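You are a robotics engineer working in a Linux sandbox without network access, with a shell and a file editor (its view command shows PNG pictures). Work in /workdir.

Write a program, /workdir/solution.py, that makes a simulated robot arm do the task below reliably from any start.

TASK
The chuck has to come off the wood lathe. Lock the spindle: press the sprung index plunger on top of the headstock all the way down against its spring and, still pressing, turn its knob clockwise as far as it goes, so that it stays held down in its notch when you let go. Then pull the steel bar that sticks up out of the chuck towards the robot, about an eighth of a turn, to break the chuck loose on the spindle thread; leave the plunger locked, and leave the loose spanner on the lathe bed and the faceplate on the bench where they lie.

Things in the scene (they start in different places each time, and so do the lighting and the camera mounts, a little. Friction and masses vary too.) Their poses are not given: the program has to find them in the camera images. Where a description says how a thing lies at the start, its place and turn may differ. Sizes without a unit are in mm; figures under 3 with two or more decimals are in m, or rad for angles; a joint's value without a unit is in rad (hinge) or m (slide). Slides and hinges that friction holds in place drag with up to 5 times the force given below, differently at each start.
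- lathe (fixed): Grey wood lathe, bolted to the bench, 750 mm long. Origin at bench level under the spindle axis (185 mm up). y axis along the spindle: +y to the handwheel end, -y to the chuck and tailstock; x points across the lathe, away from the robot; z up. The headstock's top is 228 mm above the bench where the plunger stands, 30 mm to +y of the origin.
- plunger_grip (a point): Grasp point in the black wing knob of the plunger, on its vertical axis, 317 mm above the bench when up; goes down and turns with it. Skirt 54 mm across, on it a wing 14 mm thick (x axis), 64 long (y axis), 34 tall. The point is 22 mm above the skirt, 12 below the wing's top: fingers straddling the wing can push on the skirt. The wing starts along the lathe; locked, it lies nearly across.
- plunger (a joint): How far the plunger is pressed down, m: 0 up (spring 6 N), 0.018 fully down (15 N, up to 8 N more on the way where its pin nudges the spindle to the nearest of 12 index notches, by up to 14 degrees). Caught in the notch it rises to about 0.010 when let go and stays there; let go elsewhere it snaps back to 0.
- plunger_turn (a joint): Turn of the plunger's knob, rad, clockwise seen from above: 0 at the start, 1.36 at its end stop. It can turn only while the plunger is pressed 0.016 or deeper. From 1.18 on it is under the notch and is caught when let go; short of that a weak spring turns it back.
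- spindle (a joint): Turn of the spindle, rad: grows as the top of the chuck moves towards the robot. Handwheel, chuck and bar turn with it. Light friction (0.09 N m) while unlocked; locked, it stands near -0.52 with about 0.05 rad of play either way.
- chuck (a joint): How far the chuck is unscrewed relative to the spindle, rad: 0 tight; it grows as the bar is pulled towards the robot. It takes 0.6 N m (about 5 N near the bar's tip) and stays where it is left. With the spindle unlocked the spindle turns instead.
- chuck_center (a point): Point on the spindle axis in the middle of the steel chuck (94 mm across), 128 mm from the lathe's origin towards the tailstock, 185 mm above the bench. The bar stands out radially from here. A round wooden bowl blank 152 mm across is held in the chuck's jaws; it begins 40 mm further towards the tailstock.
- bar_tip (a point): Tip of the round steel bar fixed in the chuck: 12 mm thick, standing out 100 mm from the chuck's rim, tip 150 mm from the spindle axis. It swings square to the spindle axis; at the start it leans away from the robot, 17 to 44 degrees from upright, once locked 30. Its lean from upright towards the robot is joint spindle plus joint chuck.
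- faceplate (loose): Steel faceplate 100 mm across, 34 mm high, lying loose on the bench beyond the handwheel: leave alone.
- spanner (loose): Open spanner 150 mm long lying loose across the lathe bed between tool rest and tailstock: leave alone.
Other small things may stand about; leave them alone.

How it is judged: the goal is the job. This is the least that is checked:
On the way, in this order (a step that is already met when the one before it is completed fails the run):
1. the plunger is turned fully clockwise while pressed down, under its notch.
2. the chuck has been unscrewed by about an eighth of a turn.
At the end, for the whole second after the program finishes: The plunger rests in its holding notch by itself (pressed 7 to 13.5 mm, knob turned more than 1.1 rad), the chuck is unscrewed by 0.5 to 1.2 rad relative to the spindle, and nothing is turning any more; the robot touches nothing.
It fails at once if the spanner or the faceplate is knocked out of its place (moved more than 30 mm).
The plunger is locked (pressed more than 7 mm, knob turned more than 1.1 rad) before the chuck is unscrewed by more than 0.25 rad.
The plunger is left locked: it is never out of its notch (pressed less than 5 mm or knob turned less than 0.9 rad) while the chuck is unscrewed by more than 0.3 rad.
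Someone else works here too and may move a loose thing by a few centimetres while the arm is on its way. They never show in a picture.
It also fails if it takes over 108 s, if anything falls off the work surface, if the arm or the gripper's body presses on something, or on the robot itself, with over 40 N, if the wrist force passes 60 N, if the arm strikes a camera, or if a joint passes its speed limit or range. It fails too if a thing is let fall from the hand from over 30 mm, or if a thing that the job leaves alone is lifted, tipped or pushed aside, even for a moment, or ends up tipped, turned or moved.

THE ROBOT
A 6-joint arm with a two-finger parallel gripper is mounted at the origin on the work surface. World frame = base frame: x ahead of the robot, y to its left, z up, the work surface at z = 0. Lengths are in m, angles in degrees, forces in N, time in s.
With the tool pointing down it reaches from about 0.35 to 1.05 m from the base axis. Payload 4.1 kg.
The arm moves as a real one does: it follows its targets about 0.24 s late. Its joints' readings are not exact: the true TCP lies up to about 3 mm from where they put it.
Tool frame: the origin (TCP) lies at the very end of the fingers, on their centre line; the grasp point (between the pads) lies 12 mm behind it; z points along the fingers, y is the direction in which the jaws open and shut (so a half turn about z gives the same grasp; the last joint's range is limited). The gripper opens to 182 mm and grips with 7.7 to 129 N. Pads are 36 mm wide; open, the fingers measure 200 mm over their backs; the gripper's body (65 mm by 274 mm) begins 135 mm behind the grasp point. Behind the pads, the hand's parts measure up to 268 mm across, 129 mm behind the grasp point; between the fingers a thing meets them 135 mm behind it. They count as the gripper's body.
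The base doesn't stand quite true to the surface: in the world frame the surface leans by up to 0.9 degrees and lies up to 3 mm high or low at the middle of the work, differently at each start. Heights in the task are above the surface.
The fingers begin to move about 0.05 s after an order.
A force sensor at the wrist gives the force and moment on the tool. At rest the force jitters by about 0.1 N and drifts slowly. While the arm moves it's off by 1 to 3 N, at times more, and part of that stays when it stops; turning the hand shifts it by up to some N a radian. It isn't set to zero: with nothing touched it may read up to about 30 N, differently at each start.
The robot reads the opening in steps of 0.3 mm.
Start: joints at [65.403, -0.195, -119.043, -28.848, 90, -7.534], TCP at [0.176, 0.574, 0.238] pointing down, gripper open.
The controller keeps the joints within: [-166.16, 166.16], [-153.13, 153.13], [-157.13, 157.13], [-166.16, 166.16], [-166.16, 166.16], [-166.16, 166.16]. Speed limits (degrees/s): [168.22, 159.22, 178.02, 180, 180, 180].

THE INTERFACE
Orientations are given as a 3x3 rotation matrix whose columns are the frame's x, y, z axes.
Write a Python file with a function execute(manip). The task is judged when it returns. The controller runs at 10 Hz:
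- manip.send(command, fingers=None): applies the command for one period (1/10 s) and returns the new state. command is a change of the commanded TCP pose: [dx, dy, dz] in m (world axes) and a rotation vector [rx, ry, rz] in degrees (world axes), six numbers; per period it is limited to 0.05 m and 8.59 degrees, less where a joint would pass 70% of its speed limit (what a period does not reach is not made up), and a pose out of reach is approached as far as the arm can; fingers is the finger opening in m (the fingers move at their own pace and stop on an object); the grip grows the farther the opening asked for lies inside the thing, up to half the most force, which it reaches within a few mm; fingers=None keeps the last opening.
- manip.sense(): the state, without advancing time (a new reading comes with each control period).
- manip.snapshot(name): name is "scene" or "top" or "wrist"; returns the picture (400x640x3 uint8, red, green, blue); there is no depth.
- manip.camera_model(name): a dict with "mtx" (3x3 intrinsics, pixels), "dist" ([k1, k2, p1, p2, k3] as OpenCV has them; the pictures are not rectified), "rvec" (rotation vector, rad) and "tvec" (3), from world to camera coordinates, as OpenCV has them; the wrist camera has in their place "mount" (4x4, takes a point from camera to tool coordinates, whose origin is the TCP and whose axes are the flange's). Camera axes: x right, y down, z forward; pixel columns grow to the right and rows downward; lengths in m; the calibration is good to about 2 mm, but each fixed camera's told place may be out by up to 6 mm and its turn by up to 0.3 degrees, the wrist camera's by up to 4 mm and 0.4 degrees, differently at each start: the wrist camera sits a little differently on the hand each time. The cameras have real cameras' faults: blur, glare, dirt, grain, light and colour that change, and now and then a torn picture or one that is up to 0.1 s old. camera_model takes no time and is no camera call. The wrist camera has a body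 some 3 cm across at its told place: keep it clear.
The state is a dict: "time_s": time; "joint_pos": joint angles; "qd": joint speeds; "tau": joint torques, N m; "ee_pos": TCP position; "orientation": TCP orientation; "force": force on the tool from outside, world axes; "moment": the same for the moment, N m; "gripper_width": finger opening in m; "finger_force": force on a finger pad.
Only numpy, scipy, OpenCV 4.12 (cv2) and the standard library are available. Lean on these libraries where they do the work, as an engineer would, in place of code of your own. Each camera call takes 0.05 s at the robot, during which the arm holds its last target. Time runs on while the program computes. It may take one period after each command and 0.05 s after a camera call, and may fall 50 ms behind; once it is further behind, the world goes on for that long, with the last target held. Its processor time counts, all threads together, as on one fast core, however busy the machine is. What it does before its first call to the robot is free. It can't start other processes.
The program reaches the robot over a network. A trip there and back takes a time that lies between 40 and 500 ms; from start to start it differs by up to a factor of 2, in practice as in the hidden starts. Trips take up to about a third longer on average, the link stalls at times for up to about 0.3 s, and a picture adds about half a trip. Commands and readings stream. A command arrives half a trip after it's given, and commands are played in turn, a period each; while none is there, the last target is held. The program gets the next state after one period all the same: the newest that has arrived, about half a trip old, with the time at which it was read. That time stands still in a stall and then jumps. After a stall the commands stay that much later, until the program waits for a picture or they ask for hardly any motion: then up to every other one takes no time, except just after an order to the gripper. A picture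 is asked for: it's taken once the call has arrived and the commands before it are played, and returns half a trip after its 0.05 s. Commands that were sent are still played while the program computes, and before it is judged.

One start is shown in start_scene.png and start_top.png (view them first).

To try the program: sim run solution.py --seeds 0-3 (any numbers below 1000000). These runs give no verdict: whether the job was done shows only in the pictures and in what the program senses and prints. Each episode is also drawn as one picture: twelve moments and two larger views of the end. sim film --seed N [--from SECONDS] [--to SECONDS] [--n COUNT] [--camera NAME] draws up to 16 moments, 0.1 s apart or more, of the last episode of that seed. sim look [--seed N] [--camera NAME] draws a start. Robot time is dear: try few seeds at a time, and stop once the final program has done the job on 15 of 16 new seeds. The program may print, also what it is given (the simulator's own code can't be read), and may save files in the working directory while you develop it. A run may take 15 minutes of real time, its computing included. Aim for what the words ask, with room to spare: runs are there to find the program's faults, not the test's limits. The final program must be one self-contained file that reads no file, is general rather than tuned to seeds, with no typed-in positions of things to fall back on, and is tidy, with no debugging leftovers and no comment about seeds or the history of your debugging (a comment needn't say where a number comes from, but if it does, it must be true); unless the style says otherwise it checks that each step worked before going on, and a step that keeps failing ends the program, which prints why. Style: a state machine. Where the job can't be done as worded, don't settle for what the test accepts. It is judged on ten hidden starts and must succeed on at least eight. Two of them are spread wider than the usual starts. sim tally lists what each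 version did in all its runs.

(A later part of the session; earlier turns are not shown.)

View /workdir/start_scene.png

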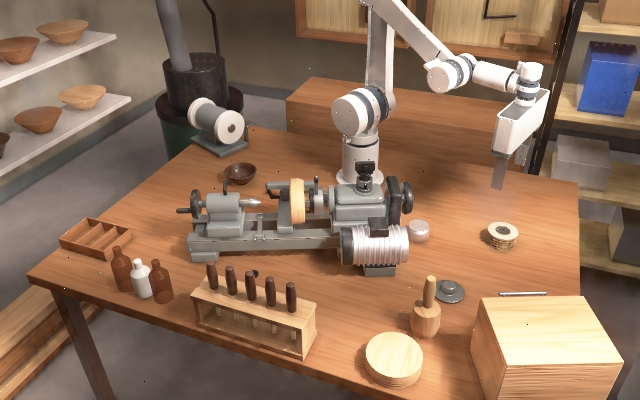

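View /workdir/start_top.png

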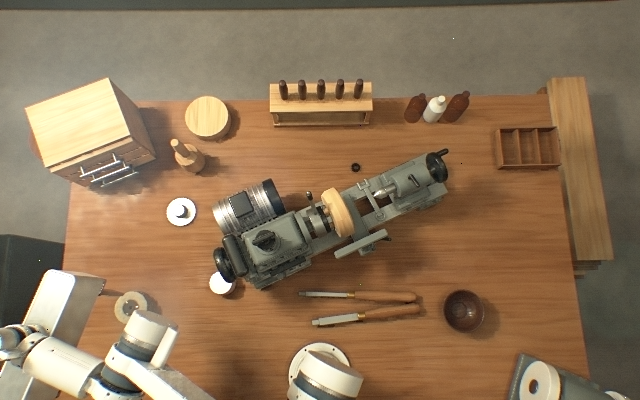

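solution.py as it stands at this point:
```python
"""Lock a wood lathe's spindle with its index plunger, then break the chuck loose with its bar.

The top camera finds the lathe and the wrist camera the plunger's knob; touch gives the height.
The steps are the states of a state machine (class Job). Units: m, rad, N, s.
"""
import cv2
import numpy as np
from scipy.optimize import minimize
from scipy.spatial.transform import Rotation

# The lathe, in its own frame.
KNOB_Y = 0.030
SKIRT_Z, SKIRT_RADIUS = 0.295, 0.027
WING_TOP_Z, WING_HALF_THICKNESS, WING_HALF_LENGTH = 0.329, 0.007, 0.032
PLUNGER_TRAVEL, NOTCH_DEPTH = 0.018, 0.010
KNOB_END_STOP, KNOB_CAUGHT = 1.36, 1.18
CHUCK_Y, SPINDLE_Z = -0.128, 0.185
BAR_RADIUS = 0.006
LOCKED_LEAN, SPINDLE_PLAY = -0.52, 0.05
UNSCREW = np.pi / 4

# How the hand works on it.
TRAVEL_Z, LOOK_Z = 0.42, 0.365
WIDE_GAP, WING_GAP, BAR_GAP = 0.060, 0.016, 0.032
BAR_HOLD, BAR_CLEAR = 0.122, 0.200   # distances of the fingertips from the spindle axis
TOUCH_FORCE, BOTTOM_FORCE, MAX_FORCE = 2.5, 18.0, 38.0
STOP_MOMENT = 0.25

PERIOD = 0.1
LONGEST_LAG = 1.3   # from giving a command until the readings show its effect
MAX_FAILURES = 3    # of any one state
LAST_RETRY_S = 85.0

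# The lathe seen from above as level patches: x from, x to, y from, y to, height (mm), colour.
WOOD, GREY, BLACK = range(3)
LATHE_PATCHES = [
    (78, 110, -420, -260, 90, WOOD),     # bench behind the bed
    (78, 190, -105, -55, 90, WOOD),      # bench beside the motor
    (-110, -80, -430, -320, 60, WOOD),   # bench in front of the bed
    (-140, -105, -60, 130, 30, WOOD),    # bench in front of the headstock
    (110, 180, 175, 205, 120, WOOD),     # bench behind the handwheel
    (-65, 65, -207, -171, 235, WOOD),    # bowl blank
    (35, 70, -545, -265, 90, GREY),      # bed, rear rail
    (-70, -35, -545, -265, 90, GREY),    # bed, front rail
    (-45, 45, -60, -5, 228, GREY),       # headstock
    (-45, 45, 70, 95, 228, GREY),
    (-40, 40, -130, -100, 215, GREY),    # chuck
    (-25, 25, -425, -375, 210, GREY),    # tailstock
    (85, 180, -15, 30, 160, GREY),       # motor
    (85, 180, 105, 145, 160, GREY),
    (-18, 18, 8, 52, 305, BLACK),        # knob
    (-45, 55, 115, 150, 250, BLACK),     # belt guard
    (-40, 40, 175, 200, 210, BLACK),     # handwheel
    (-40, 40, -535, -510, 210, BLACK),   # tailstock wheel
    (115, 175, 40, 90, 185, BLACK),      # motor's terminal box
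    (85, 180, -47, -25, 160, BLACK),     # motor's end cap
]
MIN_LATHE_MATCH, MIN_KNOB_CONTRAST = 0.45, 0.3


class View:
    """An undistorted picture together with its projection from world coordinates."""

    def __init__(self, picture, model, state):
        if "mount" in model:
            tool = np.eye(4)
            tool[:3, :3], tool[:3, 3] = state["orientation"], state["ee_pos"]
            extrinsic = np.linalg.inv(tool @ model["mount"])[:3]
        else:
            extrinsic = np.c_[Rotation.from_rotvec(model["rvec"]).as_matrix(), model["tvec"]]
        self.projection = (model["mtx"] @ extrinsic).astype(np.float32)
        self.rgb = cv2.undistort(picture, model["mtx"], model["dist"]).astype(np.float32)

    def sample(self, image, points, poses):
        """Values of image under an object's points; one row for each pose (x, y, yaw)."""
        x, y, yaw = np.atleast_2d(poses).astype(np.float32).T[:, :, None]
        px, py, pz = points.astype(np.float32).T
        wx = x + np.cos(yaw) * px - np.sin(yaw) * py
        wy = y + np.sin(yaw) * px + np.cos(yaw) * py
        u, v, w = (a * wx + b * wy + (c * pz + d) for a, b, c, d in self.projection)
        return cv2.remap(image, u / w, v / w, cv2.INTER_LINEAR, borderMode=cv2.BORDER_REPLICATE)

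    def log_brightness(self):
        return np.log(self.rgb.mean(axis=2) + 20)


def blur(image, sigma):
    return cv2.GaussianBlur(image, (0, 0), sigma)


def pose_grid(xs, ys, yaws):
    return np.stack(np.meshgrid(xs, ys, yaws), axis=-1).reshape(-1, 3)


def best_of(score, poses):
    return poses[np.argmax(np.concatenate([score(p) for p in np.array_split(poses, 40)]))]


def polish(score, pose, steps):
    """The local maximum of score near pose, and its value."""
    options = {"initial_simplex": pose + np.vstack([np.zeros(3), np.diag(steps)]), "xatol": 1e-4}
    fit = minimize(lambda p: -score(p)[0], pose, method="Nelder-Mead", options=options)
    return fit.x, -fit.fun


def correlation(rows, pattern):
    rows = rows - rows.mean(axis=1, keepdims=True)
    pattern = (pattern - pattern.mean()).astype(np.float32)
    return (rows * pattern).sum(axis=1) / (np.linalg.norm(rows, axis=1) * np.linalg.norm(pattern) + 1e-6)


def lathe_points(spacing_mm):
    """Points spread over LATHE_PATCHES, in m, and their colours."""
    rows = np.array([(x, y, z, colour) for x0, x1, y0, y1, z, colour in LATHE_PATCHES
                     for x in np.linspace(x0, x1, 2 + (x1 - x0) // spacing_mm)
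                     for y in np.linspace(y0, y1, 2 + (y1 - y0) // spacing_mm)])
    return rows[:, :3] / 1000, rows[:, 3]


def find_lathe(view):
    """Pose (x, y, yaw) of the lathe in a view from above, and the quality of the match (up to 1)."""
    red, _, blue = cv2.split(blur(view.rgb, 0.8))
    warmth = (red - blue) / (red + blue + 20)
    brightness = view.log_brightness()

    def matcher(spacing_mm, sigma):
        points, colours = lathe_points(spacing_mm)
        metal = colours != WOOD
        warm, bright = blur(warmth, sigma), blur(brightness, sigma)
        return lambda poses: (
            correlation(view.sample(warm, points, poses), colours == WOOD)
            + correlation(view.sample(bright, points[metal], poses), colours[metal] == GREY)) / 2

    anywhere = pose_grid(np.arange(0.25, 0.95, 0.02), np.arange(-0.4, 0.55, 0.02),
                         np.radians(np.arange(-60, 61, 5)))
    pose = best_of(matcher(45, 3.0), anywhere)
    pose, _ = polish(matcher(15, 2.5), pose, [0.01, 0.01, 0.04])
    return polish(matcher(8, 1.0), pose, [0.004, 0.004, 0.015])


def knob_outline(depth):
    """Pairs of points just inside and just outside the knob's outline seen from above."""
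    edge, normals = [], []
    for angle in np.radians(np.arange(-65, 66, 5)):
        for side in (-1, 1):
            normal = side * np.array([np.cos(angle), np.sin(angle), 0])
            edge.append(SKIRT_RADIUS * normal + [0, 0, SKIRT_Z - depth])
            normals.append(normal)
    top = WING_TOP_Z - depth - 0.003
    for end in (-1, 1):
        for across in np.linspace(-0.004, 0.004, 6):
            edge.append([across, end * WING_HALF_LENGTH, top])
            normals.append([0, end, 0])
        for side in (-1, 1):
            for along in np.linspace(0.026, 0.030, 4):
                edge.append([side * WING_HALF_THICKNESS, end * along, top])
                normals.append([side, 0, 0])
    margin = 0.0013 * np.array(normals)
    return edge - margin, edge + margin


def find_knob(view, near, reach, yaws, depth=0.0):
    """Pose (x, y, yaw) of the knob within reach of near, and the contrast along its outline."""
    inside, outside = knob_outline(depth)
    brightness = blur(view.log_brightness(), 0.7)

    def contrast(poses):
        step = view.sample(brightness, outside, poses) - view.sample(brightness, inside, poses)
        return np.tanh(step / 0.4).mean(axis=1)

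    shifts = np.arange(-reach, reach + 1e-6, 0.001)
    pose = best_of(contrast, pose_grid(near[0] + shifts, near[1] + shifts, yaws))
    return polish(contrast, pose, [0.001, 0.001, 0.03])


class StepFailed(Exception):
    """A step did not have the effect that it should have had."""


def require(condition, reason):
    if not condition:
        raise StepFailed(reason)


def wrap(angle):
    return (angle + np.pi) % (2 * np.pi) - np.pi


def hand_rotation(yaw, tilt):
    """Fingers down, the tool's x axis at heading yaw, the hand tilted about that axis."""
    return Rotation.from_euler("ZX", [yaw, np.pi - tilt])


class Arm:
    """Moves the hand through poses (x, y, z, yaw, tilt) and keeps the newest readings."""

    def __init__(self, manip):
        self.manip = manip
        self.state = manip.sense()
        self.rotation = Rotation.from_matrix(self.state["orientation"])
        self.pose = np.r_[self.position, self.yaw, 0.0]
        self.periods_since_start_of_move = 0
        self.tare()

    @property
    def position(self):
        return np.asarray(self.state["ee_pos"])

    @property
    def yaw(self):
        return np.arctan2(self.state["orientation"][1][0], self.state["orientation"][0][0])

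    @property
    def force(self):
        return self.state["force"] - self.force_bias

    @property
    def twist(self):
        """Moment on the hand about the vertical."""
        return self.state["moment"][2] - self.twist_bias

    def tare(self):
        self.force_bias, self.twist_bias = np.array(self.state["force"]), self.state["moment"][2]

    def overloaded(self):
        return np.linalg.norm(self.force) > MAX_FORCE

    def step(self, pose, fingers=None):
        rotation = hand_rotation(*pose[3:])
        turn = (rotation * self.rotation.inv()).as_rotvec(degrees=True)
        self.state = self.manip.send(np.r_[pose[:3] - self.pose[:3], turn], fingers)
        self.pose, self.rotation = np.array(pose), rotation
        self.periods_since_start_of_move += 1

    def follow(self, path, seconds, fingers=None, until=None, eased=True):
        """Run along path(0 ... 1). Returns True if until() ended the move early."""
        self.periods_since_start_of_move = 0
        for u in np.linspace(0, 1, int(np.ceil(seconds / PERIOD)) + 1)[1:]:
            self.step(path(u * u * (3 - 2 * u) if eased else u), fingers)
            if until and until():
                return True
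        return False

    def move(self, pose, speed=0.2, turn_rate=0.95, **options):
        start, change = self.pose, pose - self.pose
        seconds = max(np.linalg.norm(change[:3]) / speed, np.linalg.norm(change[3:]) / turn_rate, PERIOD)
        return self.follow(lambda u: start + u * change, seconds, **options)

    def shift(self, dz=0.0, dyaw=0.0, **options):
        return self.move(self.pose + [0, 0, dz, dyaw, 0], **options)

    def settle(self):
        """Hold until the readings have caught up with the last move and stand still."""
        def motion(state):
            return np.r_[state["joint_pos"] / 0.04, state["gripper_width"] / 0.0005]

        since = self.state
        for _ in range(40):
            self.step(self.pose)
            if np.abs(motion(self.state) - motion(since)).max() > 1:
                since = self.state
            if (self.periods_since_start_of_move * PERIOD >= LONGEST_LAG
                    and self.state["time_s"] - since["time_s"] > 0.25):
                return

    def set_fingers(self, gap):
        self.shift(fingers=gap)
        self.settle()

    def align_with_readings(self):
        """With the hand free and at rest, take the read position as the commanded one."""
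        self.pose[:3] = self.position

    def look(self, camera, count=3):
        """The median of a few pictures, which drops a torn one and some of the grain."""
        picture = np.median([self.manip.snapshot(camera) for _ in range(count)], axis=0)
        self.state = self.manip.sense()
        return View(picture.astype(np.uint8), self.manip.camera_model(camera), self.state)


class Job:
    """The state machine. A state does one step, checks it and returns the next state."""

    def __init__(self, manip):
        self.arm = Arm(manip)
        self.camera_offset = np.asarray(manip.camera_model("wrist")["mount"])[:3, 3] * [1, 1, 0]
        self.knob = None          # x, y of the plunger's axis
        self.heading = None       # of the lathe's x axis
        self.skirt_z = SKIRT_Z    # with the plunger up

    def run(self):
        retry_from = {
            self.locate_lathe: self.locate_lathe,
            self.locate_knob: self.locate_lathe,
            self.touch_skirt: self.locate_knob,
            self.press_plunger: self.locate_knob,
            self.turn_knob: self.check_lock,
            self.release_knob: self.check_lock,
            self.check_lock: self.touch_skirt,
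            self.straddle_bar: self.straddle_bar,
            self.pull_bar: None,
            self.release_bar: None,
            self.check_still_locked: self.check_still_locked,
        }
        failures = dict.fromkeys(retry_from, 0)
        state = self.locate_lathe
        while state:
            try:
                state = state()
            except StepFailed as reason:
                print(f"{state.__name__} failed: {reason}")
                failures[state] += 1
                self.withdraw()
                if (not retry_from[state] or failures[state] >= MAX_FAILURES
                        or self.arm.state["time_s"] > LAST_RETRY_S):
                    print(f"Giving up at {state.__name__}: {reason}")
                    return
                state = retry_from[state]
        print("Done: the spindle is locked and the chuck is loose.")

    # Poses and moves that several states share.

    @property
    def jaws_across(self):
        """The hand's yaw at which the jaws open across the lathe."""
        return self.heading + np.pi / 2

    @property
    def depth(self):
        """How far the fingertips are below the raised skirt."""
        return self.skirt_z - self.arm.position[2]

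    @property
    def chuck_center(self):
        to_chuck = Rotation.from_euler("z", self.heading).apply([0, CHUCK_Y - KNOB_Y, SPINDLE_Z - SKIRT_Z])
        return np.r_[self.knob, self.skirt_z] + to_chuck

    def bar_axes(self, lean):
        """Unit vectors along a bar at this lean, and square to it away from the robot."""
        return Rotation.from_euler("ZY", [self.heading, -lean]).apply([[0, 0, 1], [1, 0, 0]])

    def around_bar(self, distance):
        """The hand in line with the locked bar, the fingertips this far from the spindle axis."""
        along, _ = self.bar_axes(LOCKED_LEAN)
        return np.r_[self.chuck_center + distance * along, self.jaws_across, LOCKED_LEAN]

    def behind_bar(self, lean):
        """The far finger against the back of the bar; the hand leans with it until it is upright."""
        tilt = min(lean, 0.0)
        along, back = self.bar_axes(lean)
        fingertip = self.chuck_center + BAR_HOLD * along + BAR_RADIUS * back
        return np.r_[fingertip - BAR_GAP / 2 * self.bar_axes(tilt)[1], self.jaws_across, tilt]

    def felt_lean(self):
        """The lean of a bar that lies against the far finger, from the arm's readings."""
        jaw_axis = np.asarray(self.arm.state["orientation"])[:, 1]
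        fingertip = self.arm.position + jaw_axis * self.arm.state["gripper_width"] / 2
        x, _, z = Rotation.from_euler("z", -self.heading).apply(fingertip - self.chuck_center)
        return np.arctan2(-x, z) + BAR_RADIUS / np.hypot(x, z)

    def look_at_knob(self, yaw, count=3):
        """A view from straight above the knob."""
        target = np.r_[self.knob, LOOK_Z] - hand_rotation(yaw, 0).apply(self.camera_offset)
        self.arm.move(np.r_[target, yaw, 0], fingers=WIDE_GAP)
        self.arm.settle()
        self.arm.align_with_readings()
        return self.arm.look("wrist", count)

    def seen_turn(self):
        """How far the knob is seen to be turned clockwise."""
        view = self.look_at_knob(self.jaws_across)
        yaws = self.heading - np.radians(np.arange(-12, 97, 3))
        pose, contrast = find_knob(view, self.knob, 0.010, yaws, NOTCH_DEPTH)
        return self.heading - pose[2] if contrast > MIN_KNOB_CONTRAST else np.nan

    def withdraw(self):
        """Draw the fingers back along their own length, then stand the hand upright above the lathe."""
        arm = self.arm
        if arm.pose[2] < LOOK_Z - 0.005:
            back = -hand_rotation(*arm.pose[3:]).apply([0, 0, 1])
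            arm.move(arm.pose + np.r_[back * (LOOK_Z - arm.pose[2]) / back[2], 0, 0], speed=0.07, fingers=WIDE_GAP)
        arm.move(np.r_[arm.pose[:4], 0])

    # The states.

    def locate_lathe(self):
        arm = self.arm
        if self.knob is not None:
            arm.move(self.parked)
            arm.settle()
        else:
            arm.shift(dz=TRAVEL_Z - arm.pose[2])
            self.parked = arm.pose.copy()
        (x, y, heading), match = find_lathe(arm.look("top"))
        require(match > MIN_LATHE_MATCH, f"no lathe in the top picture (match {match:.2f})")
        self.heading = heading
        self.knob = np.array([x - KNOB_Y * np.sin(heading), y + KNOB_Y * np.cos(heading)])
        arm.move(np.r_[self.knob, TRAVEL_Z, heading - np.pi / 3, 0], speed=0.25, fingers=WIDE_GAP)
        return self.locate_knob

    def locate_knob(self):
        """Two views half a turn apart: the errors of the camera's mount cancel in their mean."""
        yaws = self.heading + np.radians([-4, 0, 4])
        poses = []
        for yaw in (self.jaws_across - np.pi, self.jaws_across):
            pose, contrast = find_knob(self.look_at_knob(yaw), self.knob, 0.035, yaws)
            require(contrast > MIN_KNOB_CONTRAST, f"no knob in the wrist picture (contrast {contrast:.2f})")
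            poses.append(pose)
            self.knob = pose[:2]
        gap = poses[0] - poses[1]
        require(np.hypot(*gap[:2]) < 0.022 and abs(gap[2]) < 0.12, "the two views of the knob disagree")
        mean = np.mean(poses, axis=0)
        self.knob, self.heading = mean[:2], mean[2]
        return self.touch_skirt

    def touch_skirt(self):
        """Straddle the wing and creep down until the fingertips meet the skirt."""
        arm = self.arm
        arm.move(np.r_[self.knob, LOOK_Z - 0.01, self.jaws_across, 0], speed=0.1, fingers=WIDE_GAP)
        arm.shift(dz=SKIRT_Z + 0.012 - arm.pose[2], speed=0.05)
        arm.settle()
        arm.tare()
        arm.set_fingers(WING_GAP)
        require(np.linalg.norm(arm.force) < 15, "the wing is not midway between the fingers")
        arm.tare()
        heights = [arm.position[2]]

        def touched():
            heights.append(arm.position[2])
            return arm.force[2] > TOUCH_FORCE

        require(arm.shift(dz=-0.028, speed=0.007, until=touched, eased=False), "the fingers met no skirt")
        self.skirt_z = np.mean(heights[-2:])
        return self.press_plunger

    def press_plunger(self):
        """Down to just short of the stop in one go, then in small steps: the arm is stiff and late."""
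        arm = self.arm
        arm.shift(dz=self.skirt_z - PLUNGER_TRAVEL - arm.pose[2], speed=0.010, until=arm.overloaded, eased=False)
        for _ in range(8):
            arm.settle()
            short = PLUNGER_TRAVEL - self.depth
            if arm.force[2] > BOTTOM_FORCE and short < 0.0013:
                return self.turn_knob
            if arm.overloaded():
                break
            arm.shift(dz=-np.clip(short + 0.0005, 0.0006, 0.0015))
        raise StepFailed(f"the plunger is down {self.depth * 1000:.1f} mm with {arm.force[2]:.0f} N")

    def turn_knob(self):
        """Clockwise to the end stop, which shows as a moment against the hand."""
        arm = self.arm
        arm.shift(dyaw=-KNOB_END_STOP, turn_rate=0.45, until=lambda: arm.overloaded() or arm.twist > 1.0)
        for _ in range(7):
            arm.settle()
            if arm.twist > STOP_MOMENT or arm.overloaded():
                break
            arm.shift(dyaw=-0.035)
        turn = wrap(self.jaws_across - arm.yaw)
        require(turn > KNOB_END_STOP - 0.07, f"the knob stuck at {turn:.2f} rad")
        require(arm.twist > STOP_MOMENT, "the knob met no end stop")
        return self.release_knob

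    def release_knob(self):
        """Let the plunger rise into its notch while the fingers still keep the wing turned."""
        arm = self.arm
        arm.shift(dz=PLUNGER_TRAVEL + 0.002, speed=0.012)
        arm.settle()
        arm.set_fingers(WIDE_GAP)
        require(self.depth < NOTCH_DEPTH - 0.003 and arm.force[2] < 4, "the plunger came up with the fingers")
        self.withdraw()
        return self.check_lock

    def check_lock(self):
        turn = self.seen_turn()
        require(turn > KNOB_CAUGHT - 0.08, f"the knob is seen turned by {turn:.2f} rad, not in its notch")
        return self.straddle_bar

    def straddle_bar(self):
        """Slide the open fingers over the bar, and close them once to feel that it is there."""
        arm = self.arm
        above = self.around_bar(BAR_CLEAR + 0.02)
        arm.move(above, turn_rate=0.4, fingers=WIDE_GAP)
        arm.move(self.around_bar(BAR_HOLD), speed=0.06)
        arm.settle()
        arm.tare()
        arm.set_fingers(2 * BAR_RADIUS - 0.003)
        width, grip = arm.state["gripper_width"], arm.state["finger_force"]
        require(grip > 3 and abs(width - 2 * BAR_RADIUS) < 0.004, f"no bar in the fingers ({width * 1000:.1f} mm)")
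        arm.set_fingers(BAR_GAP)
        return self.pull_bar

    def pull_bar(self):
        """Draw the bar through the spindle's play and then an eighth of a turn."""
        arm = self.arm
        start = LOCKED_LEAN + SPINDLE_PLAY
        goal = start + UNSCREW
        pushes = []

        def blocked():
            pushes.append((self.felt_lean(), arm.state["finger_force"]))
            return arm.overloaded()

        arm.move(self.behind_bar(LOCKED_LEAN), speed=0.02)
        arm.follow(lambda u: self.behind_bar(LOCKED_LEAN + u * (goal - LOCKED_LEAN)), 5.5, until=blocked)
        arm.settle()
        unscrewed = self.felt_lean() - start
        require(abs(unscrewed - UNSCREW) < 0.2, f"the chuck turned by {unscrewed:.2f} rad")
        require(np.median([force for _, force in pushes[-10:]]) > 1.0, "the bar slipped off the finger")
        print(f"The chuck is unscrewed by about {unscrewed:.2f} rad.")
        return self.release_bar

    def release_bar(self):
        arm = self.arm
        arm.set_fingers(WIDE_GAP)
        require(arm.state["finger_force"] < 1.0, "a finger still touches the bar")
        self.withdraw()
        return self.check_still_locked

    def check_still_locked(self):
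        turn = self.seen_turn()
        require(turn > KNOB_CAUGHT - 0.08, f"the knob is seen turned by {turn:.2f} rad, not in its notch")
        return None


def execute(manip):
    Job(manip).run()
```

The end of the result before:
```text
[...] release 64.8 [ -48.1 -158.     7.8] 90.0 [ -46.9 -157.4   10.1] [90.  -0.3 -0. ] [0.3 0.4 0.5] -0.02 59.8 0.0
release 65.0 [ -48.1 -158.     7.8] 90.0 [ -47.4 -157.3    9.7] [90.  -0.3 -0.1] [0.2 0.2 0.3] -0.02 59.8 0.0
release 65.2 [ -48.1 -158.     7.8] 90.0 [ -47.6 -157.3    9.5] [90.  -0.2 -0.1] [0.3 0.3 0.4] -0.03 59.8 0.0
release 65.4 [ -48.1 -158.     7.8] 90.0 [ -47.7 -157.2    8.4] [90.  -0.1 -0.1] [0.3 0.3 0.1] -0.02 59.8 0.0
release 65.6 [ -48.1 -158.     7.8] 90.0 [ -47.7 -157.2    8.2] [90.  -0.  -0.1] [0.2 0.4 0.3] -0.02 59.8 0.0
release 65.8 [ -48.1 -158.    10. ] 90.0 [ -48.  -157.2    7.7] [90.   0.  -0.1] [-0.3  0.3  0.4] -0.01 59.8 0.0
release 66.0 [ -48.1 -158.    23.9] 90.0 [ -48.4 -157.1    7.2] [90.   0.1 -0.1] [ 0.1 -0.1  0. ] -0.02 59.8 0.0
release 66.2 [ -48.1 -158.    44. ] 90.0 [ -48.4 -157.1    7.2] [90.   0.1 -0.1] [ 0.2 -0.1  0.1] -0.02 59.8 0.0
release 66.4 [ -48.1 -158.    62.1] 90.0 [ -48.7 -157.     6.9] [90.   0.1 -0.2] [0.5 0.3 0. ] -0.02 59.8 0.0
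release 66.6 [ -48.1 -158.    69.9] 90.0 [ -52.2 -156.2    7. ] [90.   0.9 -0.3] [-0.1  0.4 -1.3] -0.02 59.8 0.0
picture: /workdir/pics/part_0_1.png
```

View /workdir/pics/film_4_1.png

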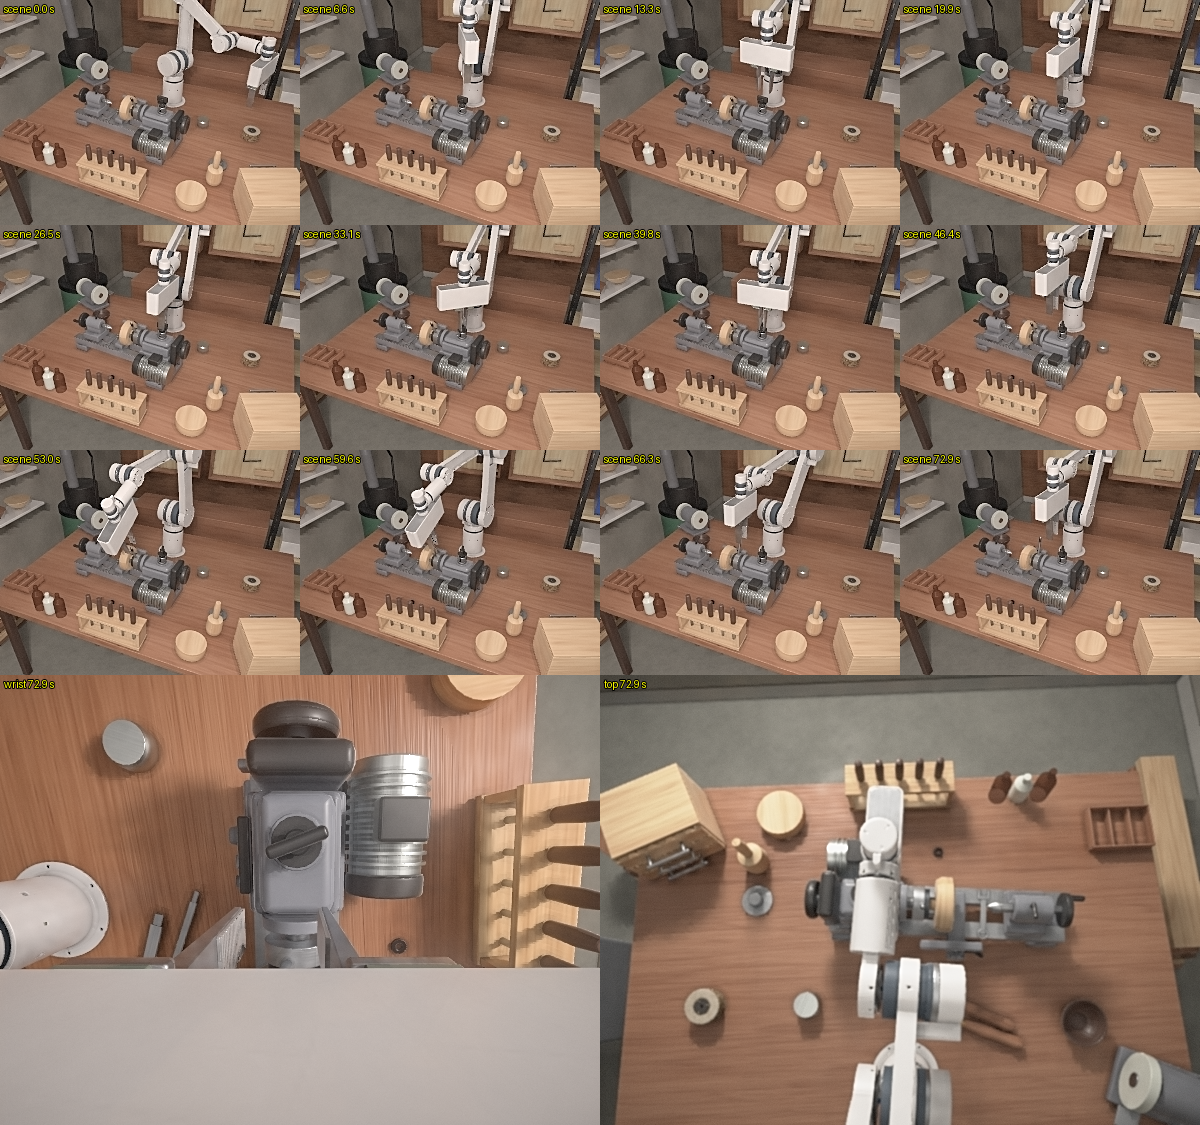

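```bash
cd /workdir; python3 - <<'E'
s=open('solution.py').read()
def rep(a,b):
    global s
    assert s.count(a)==1,(a,s.count(a)); s=s.replace(a,b)
def between(a,b,new):
    global s
    i=s.index(a);j=s.index(b,i); s=s[:i]+new+s[j:]
rep("KNOB_END_STOP, KNOB_CAUGHT = 1.36, 1.18","KNOB_END_STOP = 1.36")
between("WIDE_GAP, WING_GAP","# The lathe seen",'''WIDE_GAP, TOUCH_GAP, WING_GAP, BAR_GAP = 0.080, 0.024, 0.016, 0.032
BAR_HOLD, BAR_CLEAR = 0.122, 0.220   # distances of the fingertips from the spindle axis
TOUCH_FORCE, BOTTOM_FORCE, MAX_FORCE = 2.2, 18.0, 42.0
STOP_MOMENT = 0.25
MIN_LOCKED_TURN = 1.05

PERIOD = 0.1
LONGEST_LAG = 1.4   # from giving a command until the readings show its effect
MAX_TRIES = 3       # of any one state
LAST_RETRY_S = 85.0

''')
between("        self.knob = None ","    # Poses and moves",'''        self.parked = np.r_[self.arm.pose[:2], TRAVEL_Z, self.arm.pose[3:]]
        self.knob = None          # x, y of the plunger's axis
        self.heading = None       # of the lathe's x axis
        self.skirt_z = SKIRT_Z    # with the plunger up
        self.unclear_views = 0

    def run(self):
        retry_from = {
            self.locate_lathe: self.locate_lathe,
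            self.locate_knob: self.locate_lathe,
            self.touch_skirt: self.locate_knob,
            self.press_plunger: self.locate_knob,
            self.turn_knob: self.check_lock,
            self.release_knob: self.check_lock,
            self.check_lock: self.check_lock,
            self.straddle_bar: self.straddle_bar,
            self.pull_bar: None,
            self.release_bar: self.check_still_locked,
            self.check_still_locked: self.check_still_locked,
        }
        tries = dict.fromkeys(retry_from, 0)
        state, trouble = self.locate_lathe, "the plunger does not stay locked"
        while state:
            tries[state] += 1
            if tries[state] > MAX_TRIES:
                print(f"Giving up at {state.__name__} after {MAX_TRIES} tries: {trouble}")
                return
            try:
                state = state()
            except StepFailed as failure:
                trouble = f"{state.__name__} failed: {failure}"
                print(trouble)
                self.withdraw()
                state = retry_from[state]
                if not state or self.arm.state["time_s"] > LAST_RETRY_S:
                    print("Giving up:", "no time for another try" if state else "this step cannot be repeated")
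                    return
        print("Done: the spindle is locked and the chuck is loose.")

''')
between("    def look_at_knob","    def withdraw",'''    def see_knob(self, hand_yaw, reach, knob_yaws, depth=0.0):
        """The knob's pose in a view from above; after an unclear view, through another part of the lens."""
        aside = [0, (0.0, 0.035, -0.035)[self.unclear_views % 3], 0]
        target = np.r_[self.knob, LOOK_Z] - hand_rotation(hand_yaw, 0).apply(self.camera_offset + aside)
        self.arm.move(np.r_[target, hand_yaw, 0], fingers=WIDE_GAP)
        self.arm.settle()
        view = self.arm.look("wrist")
        self.arm.align_with_readings()
        pose, contrast = find_knob(view, self.knob, reach, knob_yaws, depth)
        if contrast < MIN_KNOB_CONTRAST:
            self.unclear_views += 1
            raise StepFailed(f"no knob in the wrist picture (contrast {contrast:.2f})")
        return pose

    def seen_turn(self):
        """How far the knob is seen to be turned clockwise."""
        yaws = self.heading - np.radians(np.arange(-12, 97, 3))
        return self.heading - self.see_knob(self.jaws_across, 0.012, yaws, NOTCH_DEPTH)[2]

''')
between("        if self.knob is not None:","        (x, y, heading), match","        arm.move(self.parked)\n")
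between("            pose, contrast = find_knob(self.look_at","        gap = poses",'''            poses.append(self.see_knob(yaw, 0.035, yaws))
            self.knob = poses[-1][:2]
''')
between("        arm.shift(dz=SKIRT_Z + 0.012","        heights = [",'''        arm.shift(dz=SKIRT_Z + 0.015 - arm.pose[2], speed=0.05)
        arm.set_fingers(TOUCH_GAP)
        require(arm.state["finger_force"] < 1.0, "the wing is not midway between the fingers")
        arm.tare()
''')
rep("dz=-0.028, speed=0.007","dz=-0.034, speed=0.007")
rep("        arm.shift(dz=self.skirt_z - PLUNGER_TRAVEL - arm.pose[2], speed=0.010, until=arm.overloaded, eased=False)",
"        arm.shift(dz=self.skirt_z - PLUNGER_TRAVEL - 0.0005 - arm.pose[2], speed=0.010,\n                  fingers=WING_GAP, until=arm.overloaded, eased=False)")
rep("Down to just short of the stop in one go, then in small steps","Down to the stop in one go, then home in small steps")
rep("arm.shift(dyaw=-KNOB_END_STOP, turn_rate","arm.shift(dyaw=-KNOB_END_STOP - 0.03, turn_rate")
between("    def check_lock","    def straddle_bar",'''    def check_lock(self):
        turn = self.seen_turn()
        if turn > MIN_LOCKED_TURN:
            return self.straddle_bar
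        print(f"The knob is seen turned by only {turn:.2f} rad: pressing it again.")
        return self.touch_skirt

''')
rep("        above = self.around_bar(BAR_CLEAR + 0.02)\n        arm.move(above,","        arm.move(self.around_bar(BAR_CLEAR),")
between("        start = LOCKED_LEAN + SP","        print(f\"The chuck is",'''        start = LOCKED_LEAN + SPINDLE_PLAY
        arm.move(self.behind_bar(LOCKED_LEAN), speed=0.02)
        lean, sweep = LOCKED_LEAN, SPINDLE_PLAY + UNSCREW
        for _ in range(3):
            arm.follow(lambda u: self.behind_bar(lean + u * sweep), sweep / 0.15, until=arm.overloaded)
            arm.settle()
            unscrewed = self.felt_lean() - start
            if unscrewed > UNSCREW - 0.08 or arm.overloaded():
                break
            lean, sweep = lean + sweep, min(UNSCREW - unscrewed, 0.1)
        require(abs(unscrewed - UNSCREW) < 0.2, f"the chuck turned by {unscrewed:.2f} rad")
        require(arm.state["finger_force"] > 0.5, "the bar slipped off the finger")
''')
rep("""        require(turn > KNOB_CAUGHT - 0.08,""","""        require(turn > MIN_LOCKED_TURN,""")
open('solution.py','w').write(s)
E
sim run dbg.py --seeds 0,2,3,6
```

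```text
seed 0: ran (68.03 s, 0.34 s of it while the program computed)
  peaks (forces smoothed over 0.04 s; joint_speed as a share of its limit): {'wrist_N': 29.29, 'joint_speed': 0.47}
  printed:
       lathe [552.1  42.4] -21.5 0.84
       knob [560.8  74.7] -21.0 0.85
       knob [559.6  68.9] -21.0 0.8
    touch_skirt t=22.0 skirt=298.7 depth=0.2 F=[-1.6  1.1  4.3] maxF=4.7 tw=0.02 maxtw=0.02 turn=-0.000 ff=2.1
    press_plunger t=28.8 skirt=298.7 depth=18.2 F=[-14.4   1.3  25. ] maxF=29.0 tw=0.05 maxtw=0.08 turn=-0.000 ff=15.5
    turn_knob t=34.8 skirt=298.7 depth=18.3 F=[-3.6 -5.7 14.5] maxF=29.7 tw=0.34 maxtw=0.34 turn=1.425 ff=8.6
    release_knob t=40.5 skirt=298.7 depth=-33.4 F=[ 0.9 -1.   0.4] maxF=22.2 tw=0.07 maxtw=0.33 turn=1.425 ff=0.0
       knob [559.5  69.3] -90.5 0.76
    straddle_bar t=53.3 skirt=298.7 depth=4.5 F=[-0.  -0.  -0.3] maxF=2.1 tw=0.00 maxtw=0.01 turn=0.000 ff=0.0
    The chuck is unscrewed by about 0.75 rad.
    pull_bar t=60.2 skirt=298.7 depth=-10.6 F=[ 7.4 -4.6 -1.8] maxF=10.8 tw=0.11 maxtw=0.64 turn=-0.001 ff=3.8
       knob [559.5  69.3] -90.4 0.76
    check_still_locked t=66.5 skirt=298.7 depth=-66.0 F=[-0.2 -0.3  0.4] maxF=2.0 tw=0.14 maxtw=0.14 turn=0.000 ff=0.0
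    Done: the spindle is locked and the chuck is loose.
    data/r_560_72.pkl
seed 2: ran (69.59 s, 0.36 s of it while the program computed)
  peaks (forces smoothed over 0.04 s; joint_speed as a share of its limit): {'wrist_N': 33.12, 'joint_speed': 0.48}
  printed:
       lathe [467.3 110.9] 3.1 0.75
       knob [458.1 148.5] 3.2 0.67
       knob [461.2 142.1] 3.0 0.61
    touch_skirt t=23.4 skirt=296.5 depth=0.2 F=[-2.   0.3  4.8] maxF=5.3 tw=0.02 maxtw=0.02 turn=-0.000 ff=2.1
    press_plunger t=30.2 skirt=296.5 depth=18.3 F=[-14.8  -0.4  25.9] maxF=30.0 tw=0.04 maxtw=0.09 turn=-0.000 ff=15.2
    turn_knob t=34.7 skirt=296.5 depth=18.3 F=[-10.8  -1.4  23.6] maxF=31.8 tw=0.31 maxtw=0.39 turn=1.390 ff=11.7
    release_knob t=40.4 skirt=296.5 depth=-18.7 F=[ 0.2 -0.  -0.7] maxF=30.2 tw=0.03 maxtw=0.33 turn=1.389 ff=0.0
       knob [461.1 142.3] -66.4 0.65
    straddle_bar t=53.2 skirt=296.5 depth=4.4 F=[ 0.2 -0.1 -0.2] maxF=3.3 tw=0.01 maxtw=0.01 turn=0.001 ff=0.0
    The chuck is unscrewed by about 0.75 rad.
    pull_bar t=60.6 skirt=296.5 depth=-11.0 F=[ 8.1  1.2 -1.5] maxF=11.7 tw=0.03 maxtw=0.33 turn=-0.000 ff=3.8
       knob [461.1 142.2] -66.3 0.65
    check_still_locked t=68.0 skirt=296.5 depth=-68.2 F=[-0.2 -0.2 -0.2] maxF=2.1 tw=0.01 maxtw=0.02 turn=-0.000 ff=0.0
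    Done: the spindle is locked and the chuck is loose.
    data/r_460_145.pkl
seed 3: ran (68.13 s, 0.29 s of it while the program computed)
  peaks (forces smoothed over 0.04 s; joint_speed as a share of its limit): {'wrist_N': 42.16, 'joint_speed': 0.47}
  printed:
       lathe [532.  84.] 8.1 0.76
       knob [527.3 125.9] 7.8 0.7
       knob [526.9 124.4] 8.0 0.68
    touch_skirt t=22.7 skirt=294.4 depth=0.2 F=[-0.8 -0.1  4.5] maxF=4.6 tw=-0.01 maxtw=0.00 turn=-0.000 ff=2.1
    press_plunger t=31.0 skirt=294.4 depth=18.5 F=[-8.9  0.7 26. ] maxF=27.5 tw=-0.01 maxtw=-0.00 turn=-0.000 ff=13.2
    turn_knob t=35.3 skirt=294.4 depth=18.5 F=[-11.8  -9.   32.2] maxF=36.6 tw=0.31 maxtw=0.32 turn=1.390 ff=18.2
    release_knob t=40.9 skirt=294.4 depth=-34.9 F=[-0.2  0.2  0.3] maxF=41.4 tw=0.02 maxtw=0.32 turn=1.389 ff=0.0
       knob [527.1 124.5] -61.5 0.77
    straddle_bar t=53.0 skirt=294.4 depth=4.6 F=[-0.1  0.1 -0.1] maxF=2.9 tw=-0.01 maxtw=0.01 turn=0.001 ff=0.0
    The chuck is unscrewed by about 0.76 rad.
    pull_bar t=60.3 skirt=294.4 depth=-10.1 F=[ 8.8  3.  -4.7] maxF=11.0 tw=0.02 maxtw=0.34 turn=-0.000 ff=3.7
       knob [527.  124.4] -61.8 0.78
    check_still_locked t=66.5 skirt=294.4 depth=-70.2 F=[-0.1  0.1  0. ] maxF=2.1 tw=-0.01 maxtw=-0.00 turn=-0.000 ff=0.0
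    Done: the spindle is locked and the chuck is loose.
    data/r_527_125.pkl
seed 6: ran (71.63 s, 0.33 s of it while the program computed)
  peaks (forces smoothed over 0.04 s; joint_speed as a share of its limit): {'wrist_N': 28.16, 'joint_speed': 0.47}
  printed:
       lathe [475.6 -21.1] 8.9 0.81
       knob [472.9  17.7] 9.2 0.69
       knob [474.8  15.3] 8.5 0.59
    touch_skirt t=23.8 skirt=298.4 depth=0.3 F=[-1.6  0.8  4.7] maxF=5.1 tw=0.01 maxtw=0.15 turn=-0.000 ff=2.1
    press_plunger t=29.3 skirt=298.4 depth=18.2 F=[-13.3   0.5  19.2] maxF=23.3 tw=0.04 maxtw=0.06 turn=-0.000 ff=11.9
    turn_knob t=36.7 skirt=298.4 depth=18.3 F=[-9.  -3.6 19.1] maxF=28.6 tw=0.27 maxtw=0.28 turn=1.458 ff=20.0
    release_knob t=42.5 skirt=298.4 depth=-20.8 F=[ 0.1 -0.6 -0.5] maxF=28.4 tw=-0.46 maxtw=0.28 turn=1.459 ff=0.0
       knob [474.7  15.3] -60.4 0.6
    straddle_bar t=55.5 skirt=298.4 depth=3.8 F=[ 0.2 -0.   0. ] maxF=4.5 tw=-0.00 maxtw=0.04 turn=0.001 ff=0.0
    The chuck is unscrewed by about 0.75 rad.
    pull_bar t=62.7 skirt=298.4 depth=-11.1 F=[ 7.9  3.8 -1.1] maxF=11.0 tw=0.25 maxtw=0.47 turn=-0.001 ff=3.8
       knob [474.5  15.3] -60.6 0.6
    check_still_locked t=70.0 skirt=298.4 depth=-66.9 F=[0.2 0.6 0.1] maxF=2.4 tw=0.20 maxtw=0.20 turn=0.000 ff=0.0
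    Done: the spindle is locked and the chuck is loose.
    data/r_474_16.pkl
seed 0 drawn, picture: /workdir/pics/film_8_0.png
seed 2 drawn, picture: /workdir/pics/film_8_2.png
seed 3 drawn, picture: /workdir/pics/film_8_3.png
seed 6 drawn, picture: /workdir/pics/film_8_6.png
4 run
```

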